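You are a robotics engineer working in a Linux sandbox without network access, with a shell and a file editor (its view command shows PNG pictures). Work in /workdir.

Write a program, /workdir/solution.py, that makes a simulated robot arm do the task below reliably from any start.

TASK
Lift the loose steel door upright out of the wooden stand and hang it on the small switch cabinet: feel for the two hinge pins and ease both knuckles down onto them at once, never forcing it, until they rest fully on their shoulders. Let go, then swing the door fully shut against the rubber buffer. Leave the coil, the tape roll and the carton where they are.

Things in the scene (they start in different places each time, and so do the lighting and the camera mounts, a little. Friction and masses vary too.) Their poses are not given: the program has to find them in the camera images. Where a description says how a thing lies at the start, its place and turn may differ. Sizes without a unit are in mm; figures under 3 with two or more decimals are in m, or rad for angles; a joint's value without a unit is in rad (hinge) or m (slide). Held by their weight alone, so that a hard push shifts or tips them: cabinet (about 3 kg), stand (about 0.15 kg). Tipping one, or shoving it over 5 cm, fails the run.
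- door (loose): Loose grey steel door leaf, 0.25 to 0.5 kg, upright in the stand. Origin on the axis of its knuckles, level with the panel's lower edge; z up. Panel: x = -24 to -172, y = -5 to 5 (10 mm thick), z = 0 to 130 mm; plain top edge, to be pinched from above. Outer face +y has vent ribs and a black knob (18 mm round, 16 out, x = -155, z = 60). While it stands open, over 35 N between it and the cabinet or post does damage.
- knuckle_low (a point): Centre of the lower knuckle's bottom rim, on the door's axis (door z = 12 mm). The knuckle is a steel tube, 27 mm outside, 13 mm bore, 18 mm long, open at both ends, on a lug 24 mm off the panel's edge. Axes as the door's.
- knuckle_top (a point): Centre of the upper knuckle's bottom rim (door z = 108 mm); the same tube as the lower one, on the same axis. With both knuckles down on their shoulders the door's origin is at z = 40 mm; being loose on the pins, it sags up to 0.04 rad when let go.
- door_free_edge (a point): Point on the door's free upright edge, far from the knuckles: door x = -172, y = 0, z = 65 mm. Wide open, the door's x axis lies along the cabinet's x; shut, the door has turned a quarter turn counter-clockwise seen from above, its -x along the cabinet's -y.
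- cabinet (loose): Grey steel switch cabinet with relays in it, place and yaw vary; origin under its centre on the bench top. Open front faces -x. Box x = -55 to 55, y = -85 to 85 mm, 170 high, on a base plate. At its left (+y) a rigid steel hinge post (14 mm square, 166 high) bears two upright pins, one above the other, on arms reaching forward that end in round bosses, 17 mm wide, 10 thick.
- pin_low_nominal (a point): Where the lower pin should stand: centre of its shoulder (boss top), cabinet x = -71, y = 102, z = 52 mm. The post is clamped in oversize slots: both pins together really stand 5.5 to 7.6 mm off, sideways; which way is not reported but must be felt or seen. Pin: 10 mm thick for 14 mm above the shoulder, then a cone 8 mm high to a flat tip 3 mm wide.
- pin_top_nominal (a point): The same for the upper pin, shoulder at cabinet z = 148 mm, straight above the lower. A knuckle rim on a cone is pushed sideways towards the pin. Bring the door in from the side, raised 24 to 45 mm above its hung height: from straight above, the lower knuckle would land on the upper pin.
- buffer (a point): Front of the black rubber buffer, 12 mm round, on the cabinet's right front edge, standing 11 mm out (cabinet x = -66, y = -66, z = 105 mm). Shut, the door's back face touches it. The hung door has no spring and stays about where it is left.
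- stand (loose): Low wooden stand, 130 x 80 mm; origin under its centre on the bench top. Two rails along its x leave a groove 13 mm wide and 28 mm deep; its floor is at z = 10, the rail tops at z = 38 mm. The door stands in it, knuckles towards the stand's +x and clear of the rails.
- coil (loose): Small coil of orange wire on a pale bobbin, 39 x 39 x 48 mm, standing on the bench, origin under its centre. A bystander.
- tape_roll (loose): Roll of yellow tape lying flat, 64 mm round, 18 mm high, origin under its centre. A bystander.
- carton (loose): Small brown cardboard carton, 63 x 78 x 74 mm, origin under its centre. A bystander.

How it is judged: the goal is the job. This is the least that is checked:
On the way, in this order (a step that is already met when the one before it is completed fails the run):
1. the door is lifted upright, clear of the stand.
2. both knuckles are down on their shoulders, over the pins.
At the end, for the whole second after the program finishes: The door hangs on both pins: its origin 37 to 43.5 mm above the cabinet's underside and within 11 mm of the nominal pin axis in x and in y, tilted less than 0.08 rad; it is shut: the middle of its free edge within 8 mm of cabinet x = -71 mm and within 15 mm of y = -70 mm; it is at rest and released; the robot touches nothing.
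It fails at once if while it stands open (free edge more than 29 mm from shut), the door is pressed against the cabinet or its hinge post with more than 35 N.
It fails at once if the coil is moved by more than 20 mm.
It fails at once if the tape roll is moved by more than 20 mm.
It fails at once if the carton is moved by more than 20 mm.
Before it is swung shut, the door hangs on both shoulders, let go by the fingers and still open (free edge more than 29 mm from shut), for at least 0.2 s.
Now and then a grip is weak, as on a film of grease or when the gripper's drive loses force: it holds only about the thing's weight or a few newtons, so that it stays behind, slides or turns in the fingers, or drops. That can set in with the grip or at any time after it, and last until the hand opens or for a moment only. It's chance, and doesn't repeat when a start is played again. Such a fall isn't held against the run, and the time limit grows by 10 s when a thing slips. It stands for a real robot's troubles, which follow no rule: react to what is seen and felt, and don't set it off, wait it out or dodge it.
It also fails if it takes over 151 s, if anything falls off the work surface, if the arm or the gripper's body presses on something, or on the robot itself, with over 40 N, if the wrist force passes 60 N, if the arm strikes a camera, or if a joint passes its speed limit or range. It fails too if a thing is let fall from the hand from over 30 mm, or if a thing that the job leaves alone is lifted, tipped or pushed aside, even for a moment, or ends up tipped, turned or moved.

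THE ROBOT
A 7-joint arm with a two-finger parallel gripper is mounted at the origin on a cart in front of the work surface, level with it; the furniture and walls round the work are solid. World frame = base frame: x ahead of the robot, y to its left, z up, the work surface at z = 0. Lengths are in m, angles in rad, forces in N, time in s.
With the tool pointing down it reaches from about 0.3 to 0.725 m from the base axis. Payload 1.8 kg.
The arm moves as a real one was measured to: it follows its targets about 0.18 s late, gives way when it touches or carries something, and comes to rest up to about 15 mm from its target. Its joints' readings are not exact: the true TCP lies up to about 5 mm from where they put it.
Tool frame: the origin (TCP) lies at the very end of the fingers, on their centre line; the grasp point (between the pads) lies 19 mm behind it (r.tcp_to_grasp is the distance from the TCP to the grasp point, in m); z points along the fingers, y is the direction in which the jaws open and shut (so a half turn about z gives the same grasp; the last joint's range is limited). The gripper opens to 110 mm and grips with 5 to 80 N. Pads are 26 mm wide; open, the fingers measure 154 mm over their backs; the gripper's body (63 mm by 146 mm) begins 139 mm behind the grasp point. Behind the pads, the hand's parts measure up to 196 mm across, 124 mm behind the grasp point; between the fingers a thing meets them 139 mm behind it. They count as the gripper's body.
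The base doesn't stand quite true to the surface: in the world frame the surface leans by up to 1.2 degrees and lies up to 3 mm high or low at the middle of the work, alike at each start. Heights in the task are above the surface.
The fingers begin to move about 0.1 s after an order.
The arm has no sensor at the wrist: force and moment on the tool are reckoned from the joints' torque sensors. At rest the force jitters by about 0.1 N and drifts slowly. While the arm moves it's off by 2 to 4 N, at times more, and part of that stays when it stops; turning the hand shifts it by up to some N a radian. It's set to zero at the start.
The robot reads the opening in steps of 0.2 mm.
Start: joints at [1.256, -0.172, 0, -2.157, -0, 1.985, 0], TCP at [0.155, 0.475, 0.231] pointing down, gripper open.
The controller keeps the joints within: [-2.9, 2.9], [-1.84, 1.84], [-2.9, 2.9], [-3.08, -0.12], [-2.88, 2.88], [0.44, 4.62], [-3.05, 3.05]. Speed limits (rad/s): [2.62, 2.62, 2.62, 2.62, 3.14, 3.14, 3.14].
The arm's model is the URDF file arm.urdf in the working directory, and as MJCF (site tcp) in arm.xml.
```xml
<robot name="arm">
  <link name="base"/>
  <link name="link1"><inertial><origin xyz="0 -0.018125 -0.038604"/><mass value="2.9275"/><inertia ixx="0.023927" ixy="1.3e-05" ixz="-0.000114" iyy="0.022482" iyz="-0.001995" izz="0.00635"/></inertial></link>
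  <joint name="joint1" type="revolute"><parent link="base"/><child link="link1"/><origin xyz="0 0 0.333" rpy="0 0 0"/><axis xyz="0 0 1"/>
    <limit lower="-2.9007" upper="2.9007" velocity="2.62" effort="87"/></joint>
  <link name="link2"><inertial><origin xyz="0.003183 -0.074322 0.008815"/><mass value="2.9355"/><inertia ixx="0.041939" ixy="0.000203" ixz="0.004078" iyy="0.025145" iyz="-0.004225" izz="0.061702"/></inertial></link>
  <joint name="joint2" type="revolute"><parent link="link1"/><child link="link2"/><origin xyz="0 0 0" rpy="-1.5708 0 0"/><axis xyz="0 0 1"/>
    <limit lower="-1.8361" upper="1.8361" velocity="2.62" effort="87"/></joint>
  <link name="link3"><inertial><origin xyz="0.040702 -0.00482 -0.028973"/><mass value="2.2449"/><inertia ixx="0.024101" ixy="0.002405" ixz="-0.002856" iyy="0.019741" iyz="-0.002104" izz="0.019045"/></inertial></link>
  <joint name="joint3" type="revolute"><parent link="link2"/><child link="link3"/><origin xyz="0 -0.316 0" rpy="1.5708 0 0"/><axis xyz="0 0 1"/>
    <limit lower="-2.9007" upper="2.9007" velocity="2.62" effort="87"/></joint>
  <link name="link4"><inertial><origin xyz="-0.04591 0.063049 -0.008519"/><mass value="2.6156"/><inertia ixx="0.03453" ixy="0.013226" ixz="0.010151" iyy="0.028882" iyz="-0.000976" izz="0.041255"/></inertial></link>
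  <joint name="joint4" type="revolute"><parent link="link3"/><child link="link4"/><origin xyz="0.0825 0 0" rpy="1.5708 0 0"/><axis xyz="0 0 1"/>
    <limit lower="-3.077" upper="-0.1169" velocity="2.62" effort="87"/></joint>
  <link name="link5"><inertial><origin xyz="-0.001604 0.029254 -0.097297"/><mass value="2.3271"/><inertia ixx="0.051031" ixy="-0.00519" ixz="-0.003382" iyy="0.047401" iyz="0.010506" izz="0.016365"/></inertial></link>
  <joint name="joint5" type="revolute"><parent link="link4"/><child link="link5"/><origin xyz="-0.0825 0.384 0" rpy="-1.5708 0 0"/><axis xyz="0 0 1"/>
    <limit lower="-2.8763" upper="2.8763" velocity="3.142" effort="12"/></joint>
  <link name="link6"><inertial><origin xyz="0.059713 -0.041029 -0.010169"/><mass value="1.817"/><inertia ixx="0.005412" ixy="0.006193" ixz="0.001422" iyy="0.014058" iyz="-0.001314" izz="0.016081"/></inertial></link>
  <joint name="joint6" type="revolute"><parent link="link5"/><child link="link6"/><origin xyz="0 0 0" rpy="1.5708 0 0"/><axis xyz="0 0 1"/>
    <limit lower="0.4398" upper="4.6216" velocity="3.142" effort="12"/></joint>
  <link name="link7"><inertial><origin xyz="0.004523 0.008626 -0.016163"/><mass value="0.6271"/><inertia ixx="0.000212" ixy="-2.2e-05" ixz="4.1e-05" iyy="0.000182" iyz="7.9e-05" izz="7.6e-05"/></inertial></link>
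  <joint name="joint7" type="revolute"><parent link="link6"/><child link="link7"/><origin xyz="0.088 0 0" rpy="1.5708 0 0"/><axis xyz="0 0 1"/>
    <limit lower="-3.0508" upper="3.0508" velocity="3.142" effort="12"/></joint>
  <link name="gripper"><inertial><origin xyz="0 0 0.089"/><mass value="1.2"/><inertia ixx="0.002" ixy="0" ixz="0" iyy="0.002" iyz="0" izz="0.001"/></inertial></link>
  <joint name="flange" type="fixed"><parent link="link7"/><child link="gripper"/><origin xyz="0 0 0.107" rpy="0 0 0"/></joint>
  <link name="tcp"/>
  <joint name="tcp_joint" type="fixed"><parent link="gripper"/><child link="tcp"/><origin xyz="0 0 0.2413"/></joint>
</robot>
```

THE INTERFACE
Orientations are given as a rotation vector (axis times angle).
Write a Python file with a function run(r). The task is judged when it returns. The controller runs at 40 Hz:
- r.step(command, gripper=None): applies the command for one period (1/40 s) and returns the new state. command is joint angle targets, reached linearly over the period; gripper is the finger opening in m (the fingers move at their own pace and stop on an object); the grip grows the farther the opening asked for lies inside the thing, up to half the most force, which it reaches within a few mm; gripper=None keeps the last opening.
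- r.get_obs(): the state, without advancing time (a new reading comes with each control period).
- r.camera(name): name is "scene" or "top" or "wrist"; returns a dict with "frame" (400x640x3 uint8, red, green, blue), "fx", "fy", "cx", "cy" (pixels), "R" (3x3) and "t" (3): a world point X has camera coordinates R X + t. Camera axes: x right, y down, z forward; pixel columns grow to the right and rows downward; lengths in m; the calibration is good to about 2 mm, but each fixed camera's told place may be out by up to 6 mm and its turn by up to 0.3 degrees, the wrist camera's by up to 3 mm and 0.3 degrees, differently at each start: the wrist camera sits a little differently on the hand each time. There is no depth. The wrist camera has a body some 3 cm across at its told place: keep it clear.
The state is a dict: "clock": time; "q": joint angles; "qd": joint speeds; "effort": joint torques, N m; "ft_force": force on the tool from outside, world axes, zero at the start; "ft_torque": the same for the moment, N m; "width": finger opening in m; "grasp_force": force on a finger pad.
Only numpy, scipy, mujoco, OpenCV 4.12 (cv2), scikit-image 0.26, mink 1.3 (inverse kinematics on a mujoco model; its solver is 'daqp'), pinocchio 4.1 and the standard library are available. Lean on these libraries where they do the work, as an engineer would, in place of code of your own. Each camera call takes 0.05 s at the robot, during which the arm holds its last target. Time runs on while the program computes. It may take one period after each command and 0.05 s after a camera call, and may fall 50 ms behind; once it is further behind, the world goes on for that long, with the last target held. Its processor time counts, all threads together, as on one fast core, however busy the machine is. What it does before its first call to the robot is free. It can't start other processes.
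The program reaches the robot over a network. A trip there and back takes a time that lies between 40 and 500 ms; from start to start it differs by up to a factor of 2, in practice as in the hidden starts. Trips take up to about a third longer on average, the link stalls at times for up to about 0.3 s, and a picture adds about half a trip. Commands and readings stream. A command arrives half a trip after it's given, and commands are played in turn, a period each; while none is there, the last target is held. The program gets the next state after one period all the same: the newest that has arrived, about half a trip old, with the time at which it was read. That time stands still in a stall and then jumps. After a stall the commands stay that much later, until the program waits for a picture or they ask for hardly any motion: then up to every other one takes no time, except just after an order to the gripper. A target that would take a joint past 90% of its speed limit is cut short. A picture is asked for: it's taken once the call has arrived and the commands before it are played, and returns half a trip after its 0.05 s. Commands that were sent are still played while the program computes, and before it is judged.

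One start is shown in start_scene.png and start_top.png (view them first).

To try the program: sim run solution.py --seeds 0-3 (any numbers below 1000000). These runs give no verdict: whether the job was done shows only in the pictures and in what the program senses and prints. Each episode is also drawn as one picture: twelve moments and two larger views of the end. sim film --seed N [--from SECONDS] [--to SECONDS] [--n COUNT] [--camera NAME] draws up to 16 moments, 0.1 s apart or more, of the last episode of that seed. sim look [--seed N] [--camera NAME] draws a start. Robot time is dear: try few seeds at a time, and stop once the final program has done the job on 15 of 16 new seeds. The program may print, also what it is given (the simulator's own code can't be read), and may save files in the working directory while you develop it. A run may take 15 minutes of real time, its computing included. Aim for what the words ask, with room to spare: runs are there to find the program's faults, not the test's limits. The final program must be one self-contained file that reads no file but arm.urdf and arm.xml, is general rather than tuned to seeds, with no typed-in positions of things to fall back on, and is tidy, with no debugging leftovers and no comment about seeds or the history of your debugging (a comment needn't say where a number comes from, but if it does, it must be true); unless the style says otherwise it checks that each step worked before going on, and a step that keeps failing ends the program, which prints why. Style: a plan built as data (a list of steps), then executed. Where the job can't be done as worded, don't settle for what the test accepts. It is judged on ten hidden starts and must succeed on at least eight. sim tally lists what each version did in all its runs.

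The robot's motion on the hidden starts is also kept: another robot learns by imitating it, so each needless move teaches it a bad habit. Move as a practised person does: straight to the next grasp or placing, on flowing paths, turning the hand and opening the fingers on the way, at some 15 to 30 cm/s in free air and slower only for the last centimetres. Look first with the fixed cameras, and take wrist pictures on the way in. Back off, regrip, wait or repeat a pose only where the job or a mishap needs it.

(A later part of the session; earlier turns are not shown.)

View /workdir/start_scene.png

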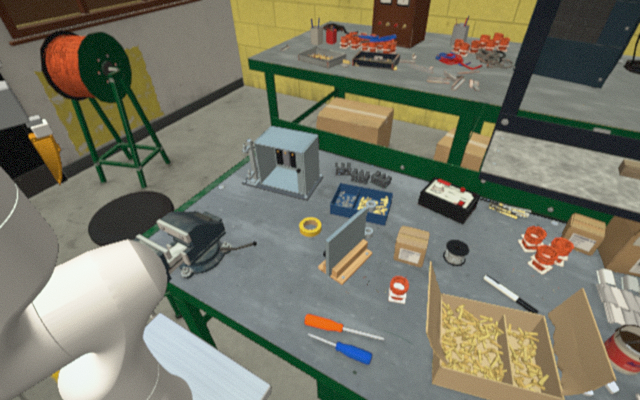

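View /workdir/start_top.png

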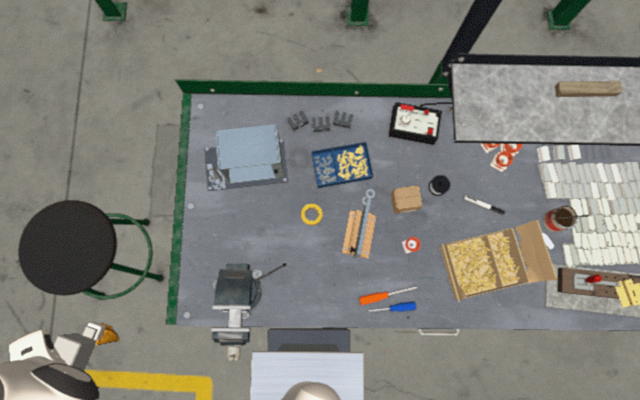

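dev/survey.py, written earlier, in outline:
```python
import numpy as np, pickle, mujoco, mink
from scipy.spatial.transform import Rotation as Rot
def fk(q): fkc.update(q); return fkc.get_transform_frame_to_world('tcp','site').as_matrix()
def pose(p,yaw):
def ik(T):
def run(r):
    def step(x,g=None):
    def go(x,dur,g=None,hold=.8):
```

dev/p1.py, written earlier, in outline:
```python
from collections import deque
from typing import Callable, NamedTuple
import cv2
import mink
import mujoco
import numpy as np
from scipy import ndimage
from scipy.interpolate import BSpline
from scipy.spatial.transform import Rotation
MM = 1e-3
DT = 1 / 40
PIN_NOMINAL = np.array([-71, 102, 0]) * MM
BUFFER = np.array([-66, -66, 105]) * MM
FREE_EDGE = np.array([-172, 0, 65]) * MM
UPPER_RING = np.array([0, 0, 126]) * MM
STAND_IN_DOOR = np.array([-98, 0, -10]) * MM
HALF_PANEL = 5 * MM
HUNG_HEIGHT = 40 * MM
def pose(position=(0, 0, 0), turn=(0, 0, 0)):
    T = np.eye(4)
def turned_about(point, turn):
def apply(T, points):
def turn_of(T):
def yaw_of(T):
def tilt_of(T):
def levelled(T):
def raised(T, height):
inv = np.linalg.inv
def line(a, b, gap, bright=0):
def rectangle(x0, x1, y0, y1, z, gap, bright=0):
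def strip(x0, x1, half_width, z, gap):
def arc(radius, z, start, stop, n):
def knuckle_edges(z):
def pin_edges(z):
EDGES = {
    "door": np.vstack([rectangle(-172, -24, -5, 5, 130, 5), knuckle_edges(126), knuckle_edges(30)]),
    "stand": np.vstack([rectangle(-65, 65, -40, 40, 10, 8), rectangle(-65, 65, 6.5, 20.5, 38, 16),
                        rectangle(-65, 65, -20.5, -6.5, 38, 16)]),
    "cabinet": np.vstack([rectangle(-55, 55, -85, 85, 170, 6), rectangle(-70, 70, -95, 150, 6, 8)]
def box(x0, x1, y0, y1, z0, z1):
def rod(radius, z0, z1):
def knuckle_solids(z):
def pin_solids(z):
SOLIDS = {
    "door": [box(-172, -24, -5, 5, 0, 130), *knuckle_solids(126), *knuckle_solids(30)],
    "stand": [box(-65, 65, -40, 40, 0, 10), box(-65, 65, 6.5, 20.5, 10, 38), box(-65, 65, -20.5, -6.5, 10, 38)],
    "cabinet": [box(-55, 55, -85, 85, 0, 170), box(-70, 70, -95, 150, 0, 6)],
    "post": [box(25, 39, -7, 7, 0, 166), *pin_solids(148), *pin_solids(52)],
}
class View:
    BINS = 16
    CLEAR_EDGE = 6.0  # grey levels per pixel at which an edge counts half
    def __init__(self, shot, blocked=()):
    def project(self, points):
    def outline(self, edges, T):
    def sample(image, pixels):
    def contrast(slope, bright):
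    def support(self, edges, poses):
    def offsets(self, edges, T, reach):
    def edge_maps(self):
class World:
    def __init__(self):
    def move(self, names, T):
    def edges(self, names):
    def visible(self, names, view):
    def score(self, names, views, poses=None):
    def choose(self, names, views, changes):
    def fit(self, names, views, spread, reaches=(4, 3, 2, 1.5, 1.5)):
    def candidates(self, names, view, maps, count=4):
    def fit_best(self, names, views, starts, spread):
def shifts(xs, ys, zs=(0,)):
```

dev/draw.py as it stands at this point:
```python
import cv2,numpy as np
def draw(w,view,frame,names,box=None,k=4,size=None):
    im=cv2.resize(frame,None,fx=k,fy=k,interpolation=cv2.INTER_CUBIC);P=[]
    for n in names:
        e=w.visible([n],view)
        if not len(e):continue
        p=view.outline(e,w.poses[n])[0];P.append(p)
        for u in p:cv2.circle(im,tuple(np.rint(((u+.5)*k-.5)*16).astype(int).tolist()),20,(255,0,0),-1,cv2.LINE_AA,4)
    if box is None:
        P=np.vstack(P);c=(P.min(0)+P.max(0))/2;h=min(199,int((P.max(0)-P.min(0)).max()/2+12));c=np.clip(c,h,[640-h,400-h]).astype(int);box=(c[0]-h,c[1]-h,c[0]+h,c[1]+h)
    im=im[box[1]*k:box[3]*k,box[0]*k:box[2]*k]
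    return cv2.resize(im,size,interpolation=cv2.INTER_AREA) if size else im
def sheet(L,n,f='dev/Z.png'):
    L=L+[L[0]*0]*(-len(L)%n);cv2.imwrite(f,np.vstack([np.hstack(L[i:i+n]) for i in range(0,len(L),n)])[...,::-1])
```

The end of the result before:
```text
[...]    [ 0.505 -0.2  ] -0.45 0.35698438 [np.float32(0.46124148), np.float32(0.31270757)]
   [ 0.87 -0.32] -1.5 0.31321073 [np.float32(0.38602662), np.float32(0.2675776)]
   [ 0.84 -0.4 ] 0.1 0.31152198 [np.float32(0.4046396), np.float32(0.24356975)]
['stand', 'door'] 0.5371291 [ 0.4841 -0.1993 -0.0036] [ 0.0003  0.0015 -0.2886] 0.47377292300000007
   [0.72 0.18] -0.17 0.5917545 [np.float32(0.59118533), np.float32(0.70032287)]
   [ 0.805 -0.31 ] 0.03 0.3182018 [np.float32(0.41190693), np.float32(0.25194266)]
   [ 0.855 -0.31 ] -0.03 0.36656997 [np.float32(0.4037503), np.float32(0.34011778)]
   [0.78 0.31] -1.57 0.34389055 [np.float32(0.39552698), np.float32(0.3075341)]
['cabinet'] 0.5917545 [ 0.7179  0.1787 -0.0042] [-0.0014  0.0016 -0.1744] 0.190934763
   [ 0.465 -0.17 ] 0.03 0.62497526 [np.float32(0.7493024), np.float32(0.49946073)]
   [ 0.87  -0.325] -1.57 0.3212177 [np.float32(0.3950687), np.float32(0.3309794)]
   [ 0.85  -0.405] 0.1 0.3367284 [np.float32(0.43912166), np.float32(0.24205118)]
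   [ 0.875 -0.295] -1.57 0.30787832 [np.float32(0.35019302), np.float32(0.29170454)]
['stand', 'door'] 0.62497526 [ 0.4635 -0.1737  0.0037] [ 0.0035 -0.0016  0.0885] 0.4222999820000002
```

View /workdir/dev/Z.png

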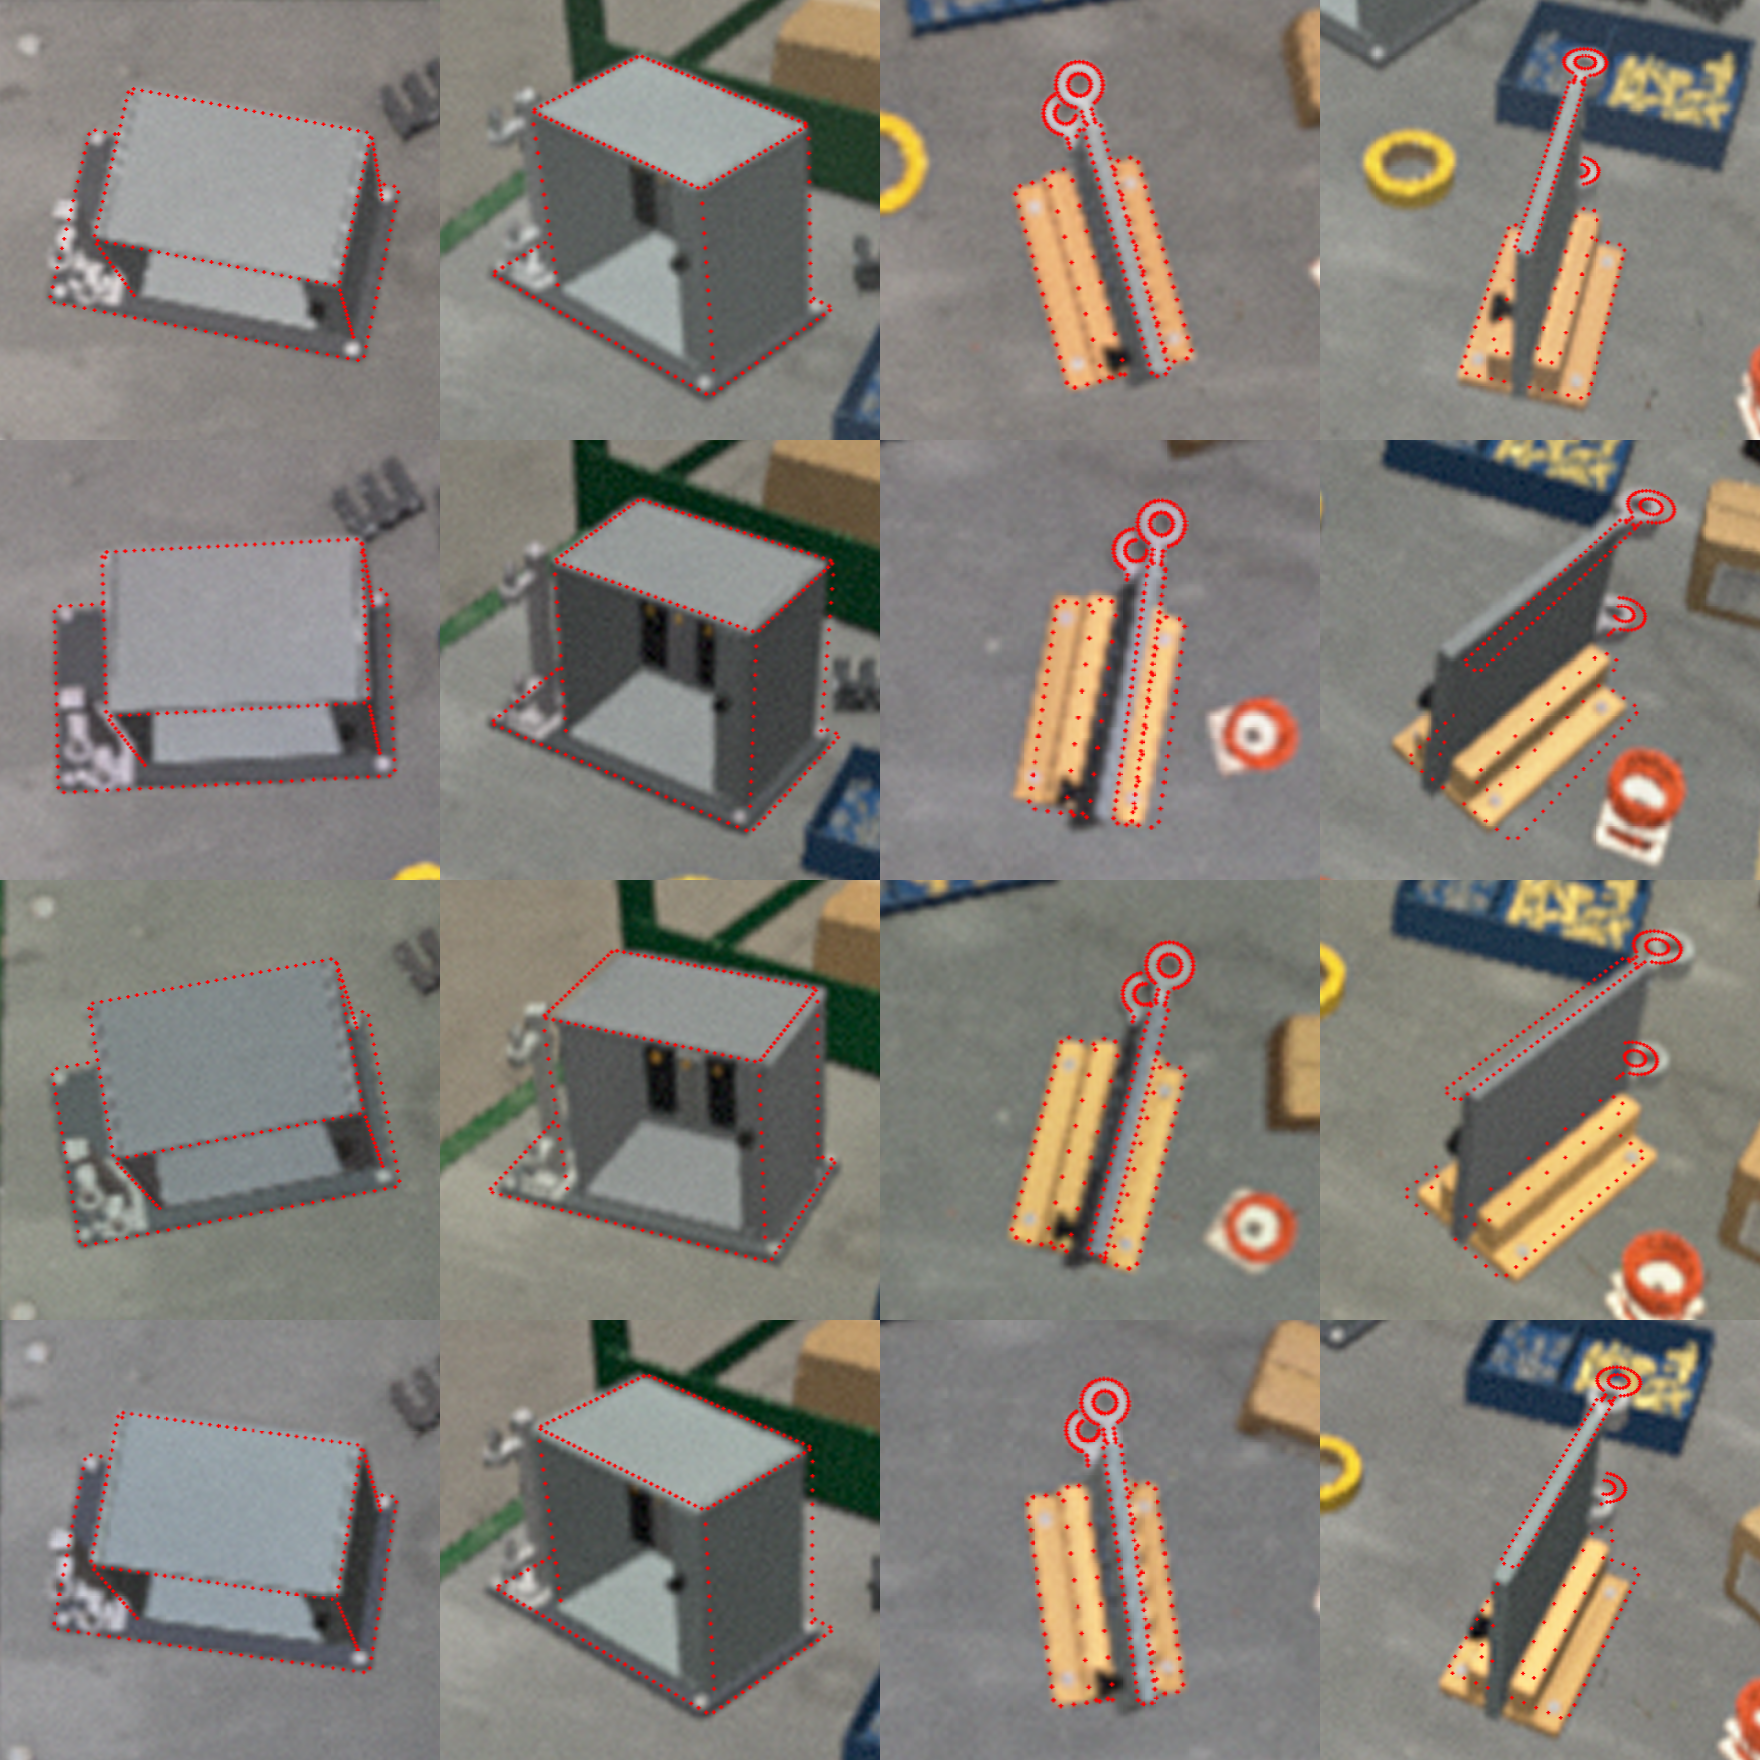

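```bash
cd /workdir; cat > dev/t2.py <<'E'
import sys,pickle,glob,time;sys.path.insert(0,'dev')
from survey import fk
from p1 import *
from draw import *
np.set_printoptions(precision=4,suppress=True,linewidth=200)
log,pics=pickle.load(open('dev/survey.pkl','rb'));W=[p for p in pics if p['name']=='wrist'];L=[]
def res(w,v,n):
    e=w.visible([n],v);nn,o,wt=v.offsets(e,w.poses[n],2.5);G={}
    for a,b,c in zip(e,o,wt):
        if abs(a[3])>.9999:k=('y',round(a[1]*1e3,1),round(a[2]*1e3))
        elif abs(a[4])>.9999:k=('x',round(a[0]*1e3,1),round(a[2]*1e3))
        elif a[5]:k=('v',round(a[0]*1e3),round(a[1]*1e3))
        else:k=('r',round(np.hypot(a[0],a[1])*1e3,1),round(a[2]*1e3))
        if c>.3:G.setdefault(k,[]).append(b)
    print('    ',' | '.join('%s%g,%g: %.2f'%(*k,np.median(x)) for k,x in G.items()))
for i in (1,2,4,11):
    p=W[i];v=View(p,hand_hulls(fk(p['obs']['q']),p['obs']['width']));w=World()
    w.poses['cabinet']=pose((.728,.164,0),(0,0,-.189));g=np.arange(-16,17,2)
    w.choose(['cabinet'],[v],shifts(g,g));w.fit(['cabinet'],[v],(.01,.01,.005,.02,.02,.03))
    w.poses['post']=w.poses['cabinet']@pose(PIN_NOMINAL);g=np.arange(-10,10.1,1)
    w.choose(['post'],[v],shifts(g,g));w.fit(['post'],[v],(.003,.003,.0005,.005,.005,.005),(2,1.5,1.5))
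    C=w.poses['cabinet'];print(i,C[:3,3],turn_of(C),w.score(['cabinet'],[v]),'post',(inv(C)@w.poses['post'])[:3,3]-PIN_NOMINAL,turn_of(inv(C)@w.poses['post']),apply(w.poses['post'],(0,0,.148)),w.score(['post'],[v]))
    res(w,v,'cabinet');res(w,v,'post')
    L+=[draw(w,v,p['frame'],['cabinet'],size=(480,480)),draw(w,v,p['frame'],['post'],k=8,size=(480,480))]
for i in (5,6,7,11):
    p=W[i];T=fk(p['obs']['q']);v=View(p,hand_hulls(T,p['obs']['width']));w=World()
    w.poses['door']=pose((.58,-.117,.01),(0,0,.25)) if i<11 else T@inh;g=np.arange(-12,13,1)
    w.choose(['door'],[v],shifts(g,g));w.fit(['door'],[v],(.01,.01,.005,.02,.02,.05));w.fit(['door'],[v],(.01,.01,.005,.02,.02,.05),(2,1.5,1.5));D=w.poses['door'];inh=inv(T)@D
    print(i,D[:3,3],turn_of(D),w.score(['door'],[v]),inh[:3,3]);res(w,v,'door')
    L+=[draw(w,v,(p['frame']*(.6+.4*v.free[...,None])).astype(np.uint8),['door'],size=(480,480))]
sheet(L,4)
E
python3 dev/t2.py
```

View /workdir/dev/Z.png

```text
1 [0.7263 0.1597 0.0004] [-0.0005  0.0083 -0.1837] 0.67986006 post [ 0.0022  0.0069 -0.    ] [-0.0019 -0.0029  0.0002] [0.6793 0.2796 0.1488] 0.61062706
     x-55,170: 0.10 | y-85,170: -0.06 | y85,170: 0.04 | x-70,6: 0.02 | y-95,6: 1.04 | x70,6: 2.12 | y150,6: -0.02 | v-55,-85: 0.16 | v-55,85: -0.79 | v55,85: -0.13
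     v5,7: 0.38 | v4,8: -0.91 | v2,8: 0.43 | v0,8: -0.09 | v-2,8: 0.50 | v-4,7: 0.34 | v-6,6: 0.61 | v-7,5: 0.43 | v-8,3: 0.32 | v-8,1: 0.08 | v-8,-1: 0.08 | v-8,-3: 0.11 | v-7,-5: 0.37 | v-6,-6: 0.38 | v-4,-7: 0.50 | v-2,-8: 0.29 | v0,-8: -1.01 | v2,-8: -2.17 | v5,-7: 0.63 | v-2,-5: 0.08 | v-4,-3: 0.15 | v-5,-1: 0.04 | v-5,1: -0.03 | v-4,3: -0.32 | v-2,5: -0.18 | v1,1: 0.68 | y1.5,170: 0.27 | v-1,1: -0.33 | v-1,-1: -0.56 | y-1.5,170: 0.30 | v1,-1: 0.74 | y-5,148: 0.78 | y5,148: 0.64 | x25,166: -2.32 | y-7,166: 0.89 | y7,166: 0.63
2 [ 0.7243  0.1598 -0.0007] [-0.0011  0.0078 -0.1816] 0.6952166 post [ 0.002   0.0067 -0.    ] [-0.0022 -0.0031 -0.0001] [0.6768 0.2796 0.1476] 0.7521813
     x-55,170: -0.13 | y-85,170: 0.22 | x55,170: -0.22 | y85,170: 0.32 | x-70,6: -0.03 | y-95,6: 1.50 | x70,6: 2.63 | y150,6: 0.07
     v5,7: 0.31 | v4,8: 0.06 | v-7,5: -0.06 | v-8,3: -0.16 | v-8,1: 0.13 | v-8,-1: 0.12 | v-8,-3: 0.27 | v-7,-5: 0.27 | v-6,-6: 0.29 | v-4,-7: 0.23 | v-2,-8: 0.13 | v0,-8: 0.18 | v2,-8: 0.01 | v4,-8: -0.12 | v5,-7: 0.09 | v5,-1: 0.11 | v4,-3: -0.05 | v2,-5: 0.07 | y-5,148: 0.09 | v-2,-5: 0.06 | v-4,-3: -0.09 | v5,1: 0.12 | v1,1: 0.28 | y1.5,170: 0.07 | v-1,1: 0.23 | v-1,-1: 0.11 | y-1.5,170: 0.05 | v1,-1: 0.06 | y5,148: 0.36 | v2,8: 0.04 | v0,8: 1.20 | v-2,8: 1.29 | v-4,7: 1.63 | v-6,6: 0.14 | y-5,52: 0.14 | y1.5,74: 0.27 | y-1.5,74: -0.28 | y5,52: 0.14 | x25,166: -1.46 | y-7,166: 0.47 | x39,166: 2.72 | y7,166: 0.79
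4 [0.7284 0.1622 0.0017] [ 0.0066 -0.0077 -0.1794] 0.7375906 post [ 0.0033  0.0066 -0.0001] [-0.0078  0.0005  0.0005] [0.6802 0.2814 0.15  ] 0.7787351
     x-55,170: 0.11 | y85,170: -1.34 | x-70,6: 0.02 | y-95,6: -0.44 | y150,6: -0.05 | v-55,-85: 0.72 | v-55,85: -1.50
     v5,7: 0.44 | v4,8: 0.46 | v2,8: 0.43 | v0,8: 0.24 | v-2,8: 0.31 | v-4,7: 0.04 | v-6,6: 0.15 | v-7,5: -0.15 | v-8,3: -0.04 | v-8,1: 0.09 | v-8,-1: 0.15 | v-8,-3: 0.19 | v-7,-5: 0.12 | v-6,-6: 0.57 | v-4,-7: 0.19 | v-2,-8: 0.11 | v0,-8: -0.01 | v-4,-3: 0.20 | v-5,-1: 0.04 | v-5,1: -0.02 | v-4,3: -0.05 | v-2,5: -0.02 | y5,148: 0.02 | v2,5: -0.07 | v4,3: 0.22 | v1,1: 0.14 | y1.5,170: 0.06 | v-1,1: 0.03 | v-1,-1: 0.06 | y-1.5,170: 0.10 | v1,-1: 0.34 | y-5,148: 0.54 | v2,-8: 0.19 | v4,-8: 1.37 | y5,52: 0.32 | y1.5,74: 0.07 | y-1.5,74: 0.30 | y-5,52: -1.00 | x25,166: -2.51 | y-7,166: 0.85 | y7,166: -0.01
11 [0.7263 0.1629 0.0008] [ 0.0019  0.0055 -0.1766] 0.70452625 post [ 0.0028  0.0069 -0.0001] [-0.0025 -0.0035 -0.    ] [0.6787 0.2822 0.1493] 0.6784374
     x-55,170: 0.03 | y-85,170: -0.42 | y85,170: -0.35 | x-70,6: -0.00 | y-95,6: -0.62 | y150,6: -0.03 | v-55,-85: 0.43 | v-55,85: -0.58
     v5,7: 0.30 | v4,8: 0.54 | v2,8: 0.69 | v0,8: 0.94 | v-2,8: 0.68 | v-4,7: 0.39 | v-6,6: 0.31 | v-7,5: 0.07 | v-8,3: 0.14 | v-8,1: -0.11 | v-8,-1: -0.10 | v-8,-3: 0.13 | v-7,-5: 0.14 | v-6,-6: 0.41 | v-4,-7: 0.20 | v-2,-8: 0.53 | v0,-8: 0.49 | v2,-8: 0.54 | v4,-8: -0.21 | v5,-7: -2.09 | v-2,-5: -0.06 | v-4,-3: 0.04 | v-5,-1: -0.14 | v-5,1: -0.05 | v-4,3: -0.17 | v-2,5: -0.01 | y5,148: 0.34 | v1,1: 0.62 | y1.5,170: -0.03 | v-1,1: -0.29 | v-1,-1: 0.01 | y-1.5,170: 0.22 | v1,-1: 0.65 | y-5,148: 0.35 | y5,52: 0.69 | y1.5,74: 0.28 | y-1.5,74: 0.14 | y-5,52: 0.68
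5 [ 0.5756 -0.127  -0.0013] [0.0068 0.011  0.272 ] 0.817805 [0.0534 0.1248 0.2004]
     y-5,130: 0.19 | x-24,130: 0.70 | y5,130: 0.27 | v-12,-6: 0.23 | v-11,-8: 0.21 | v-10,-10: 0.10 | v-8,-11: 0.14 | v-6,-12: 0.09 | v-3,-13: 0.20 | v-1,-13: 0.21 | v1,-13: -0.05 | v3,-13: 0.30 | v6,-12: 0.12 | v8,-11: 0.11 | v10,-10: 0.29 | v11,-8: 0.25 | v12,-6: 0.08 | v13,-3: 0.44 | v13,-1: 0.29 | v13,1: 0.39 | v13,3: 0.29 | v12,6: 0.16 | v11,8: 0.22 | v10,10: 0.13 | v8,11: -0.17 | v6,12: 0.21 | v3,13: 0.08 | v1,13: 0.16 | v-1,13: 0.25 | v-3,13: 0.19 | v-6,12: 0.14 | v-8,11: 0.27 | v-10,10: 0.28 | v-11,8: 0.44 | v-12,6: 0.40 | v6,-1: 0.35 | v6,-3: 0.52 | v5,-5: 0.53 | v3,-6: 0.46 | v1,-6: 0.21 | v-1,-6: 0.24 | v-3,-6: 0.31 | v-5,-5: 0.24 | v-6,-3: 0.23 | v-6,-1: 0.38 | v-6,1: 0.25 | v-6,3: 0.28 | v-5,5: 0.21 | v-3,6: 0.15 | v-1,6: 0.45 | v1,6: 0.50 | v3,6: 0.32 | v5,5: 0.69 | v6,3: 0.59 | v6,1: 0.48 | y-3,126: -0.11 | y3,126: -0.90 | y-3,30: -0.09 | y3,30: -0.55
6 [ 0.573  -0.1232 -0.0008] [-0.0025  0.0102  0.2761] 0.7405428 [0.0861 0.0066 0.1908]
     y-5,130: -0.04 | x-24,130: -0.17 | y5,130: 0.05 | v-12,-6: 0.96 | v-11,-8: 0.74 | v-10,-10: 0.85 | v-8,-11: 0.87 | v-6,-12: 0.64 | v-3,-13: 0.85 | v-1,-13: 0.58 | v1,-13: 0.49 | v3,-13: 0.84 | v6,-12: 0.62 | v8,-11: 0.26 | v10,-10: 0.70 | v11,-8: 0.55 | v12,-6: 0.42 | v13,-3: 0.49 | v13,-1: 0.17 | v13,1: 0.10 | v13,3: 0.39 | v12,6: -0.09 | v11,8: 0.27 | v10,10: 0.35 | v8,11: -0.14 | v6,12: 0.19 | v3,13: 0.75 | v1,13: 0.40 | v-1,13: 0.27 | v-3,13: 0.05 | v-6,12: 0.49 | v-8,11: 0.65 | v-10,10: 0.46 | v-11,8: 0.59 | v-12,6: 0.69 | v6,-1: 0.40 | v6,-3: 0.61 | v5,-5: 0.54 | v3,-6: 0.40 | v1,-6: 0.43 | v-1,-6: 0.66 | v-3,-6: 0.49 | v-5,-5: 0.72 | v-6,-3: 1.01 | v-6,-1: 0.51 | v-6,1: 0.41 | v-6,3: 0.68 | v-5,5: 0.60 | v-3,6: 0.56 | v-1,6: 1.29 | v1,6: 1.69 | v3,6: 1.25 | v5,5: 1.36 | v6,3: 0.75 | v6,1: 0.48 | y-3,126: 0.10 | y3,126: -0.08 | y3,30: -0.33
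7 [ 0.5735 -0.1204  0.0004] [0.0019 0.0105 0.2783] 0.73933303 [0.0814 0.0004 0.0997]
     y-5,130: -0.26 | x-24,130: 0.30 | y5,130: 0.06 | v-12,-6: 1.15 | v-11,-8: 1.13 | v-10,-10: 0.74 | v-8,-11: 0.97 | v-6,-12: 0.71 | v-3,-13: 0.52 | v-1,-13: 0.95 | v1,-13: 0.78 | v3,-13: 0.27 | v6,-12: 0.56 | v8,-11: 0.28 | v10,-10: 0.54 | v11,-8: 0.51 | v12,-6: 0.27 | v13,-3: 0.66 | v13,-1: 0.36 | v13,1: -0.01 | v13,3: 0.11 | v12,6: -0.33 | v11,8: 0.13 | v10,10: 0.11 | v8,11: -0.17 | v6,12: 0.15 | v3,13: 0.00 | v1,13: 0.14 | v-1,13: 0.79 | v-3,13: 0.13 | v-6,12: 0.13 | v-8,11: 0.54 | v-10,10: 0.41 | v-11,8: 0.61 | v-12,6: 0.60 | v6,-1: 0.78 | v6,-3: 0.80 | v5,-5: 0.67 | v3,-6: 0.73 | v1,-6: 0.77 | v-1,-6: 0.66 | v-3,-6: 0.63 | v-5,-5: 1.08 | v-6,-3: 1.41 | v-6,-1: 1.12 | v-6,1: 0.88 | v-6,3: 0.80 | v-5,5: 0.79 | v-3,6: 0.92 | v-1,6: 1.59 | v1,6: 1.65 | v3,6: 1.46 | v5,5: 1.28 | v6,3: 0.86 | v6,1: 0.82 | y-3,126: -0.27 | y3,126: -0.24 | y3,30: -0.04
11 [0.6202 0.2842 0.0515] [ 0.0076  0.0087 -0.1732] 0.71809334 [0.0814 0.0016 0.1079]
     y-5,130: 0.44 | x-24,130: 1.83 | y5,130: 0.57 | v-12,-6: 0.06 | v-11,-8: 0.18 | v-10,-10: -0.08 | v-8,-11: 0.14 | v-6,-12: -0.02 | v-3,-13: -0.03 | v-1,-13: 0.49 | v1,-13: -0.25 | v3,-13: 0.33 | v6,-12: 0.53 | v8,-11: 0.33 | v10,-10: 0.65 | v11,-8: 0.39 | v12,-6: 0.43 | v13,-3: 0.64 | v13,-1: 0.46 | v13,1: 0.03 | v13,3: 0.41 | v12,6: -0.10 | v11,8: 0.04 | v10,10: 0.17 | v8,11: -0.44 | v6,12: 0.03 | v3,13: 0.23 | v1,13: 0.43 | v-1,13: 1.06 | v-3,13: -0.22 | v-6,12: -0.13 | v-8,11: 0.25 | v-10,10: 0.01 | v-11,8: 0.24 | v-12,6: 0.24 | v6,-1: 0.55 | v6,-3: 0.97 | v5,-5: 0.83 | v3,-6: 0.79 | v1,-6: 0.80 | v-1,-6: 0.74 | v-3,-6: 1.03 | v-5,-5: 1.49 | v-6,-3: 1.74 | v-6,-1: 1.71 | v-6,1: 1.53 | v-6,3: 1.50 | v-5,5: 1.54 | v-3,6: 1.52 | v-1,6: 1.58 | v1,6: 2.14 | v3,6: 1.56 | v5,5: 1.33 | v6,3: 1.35 | v6,1: 0.67 | y-3,126: -0.07 | y3,126: -0.15 | y3,30: -0.03
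```

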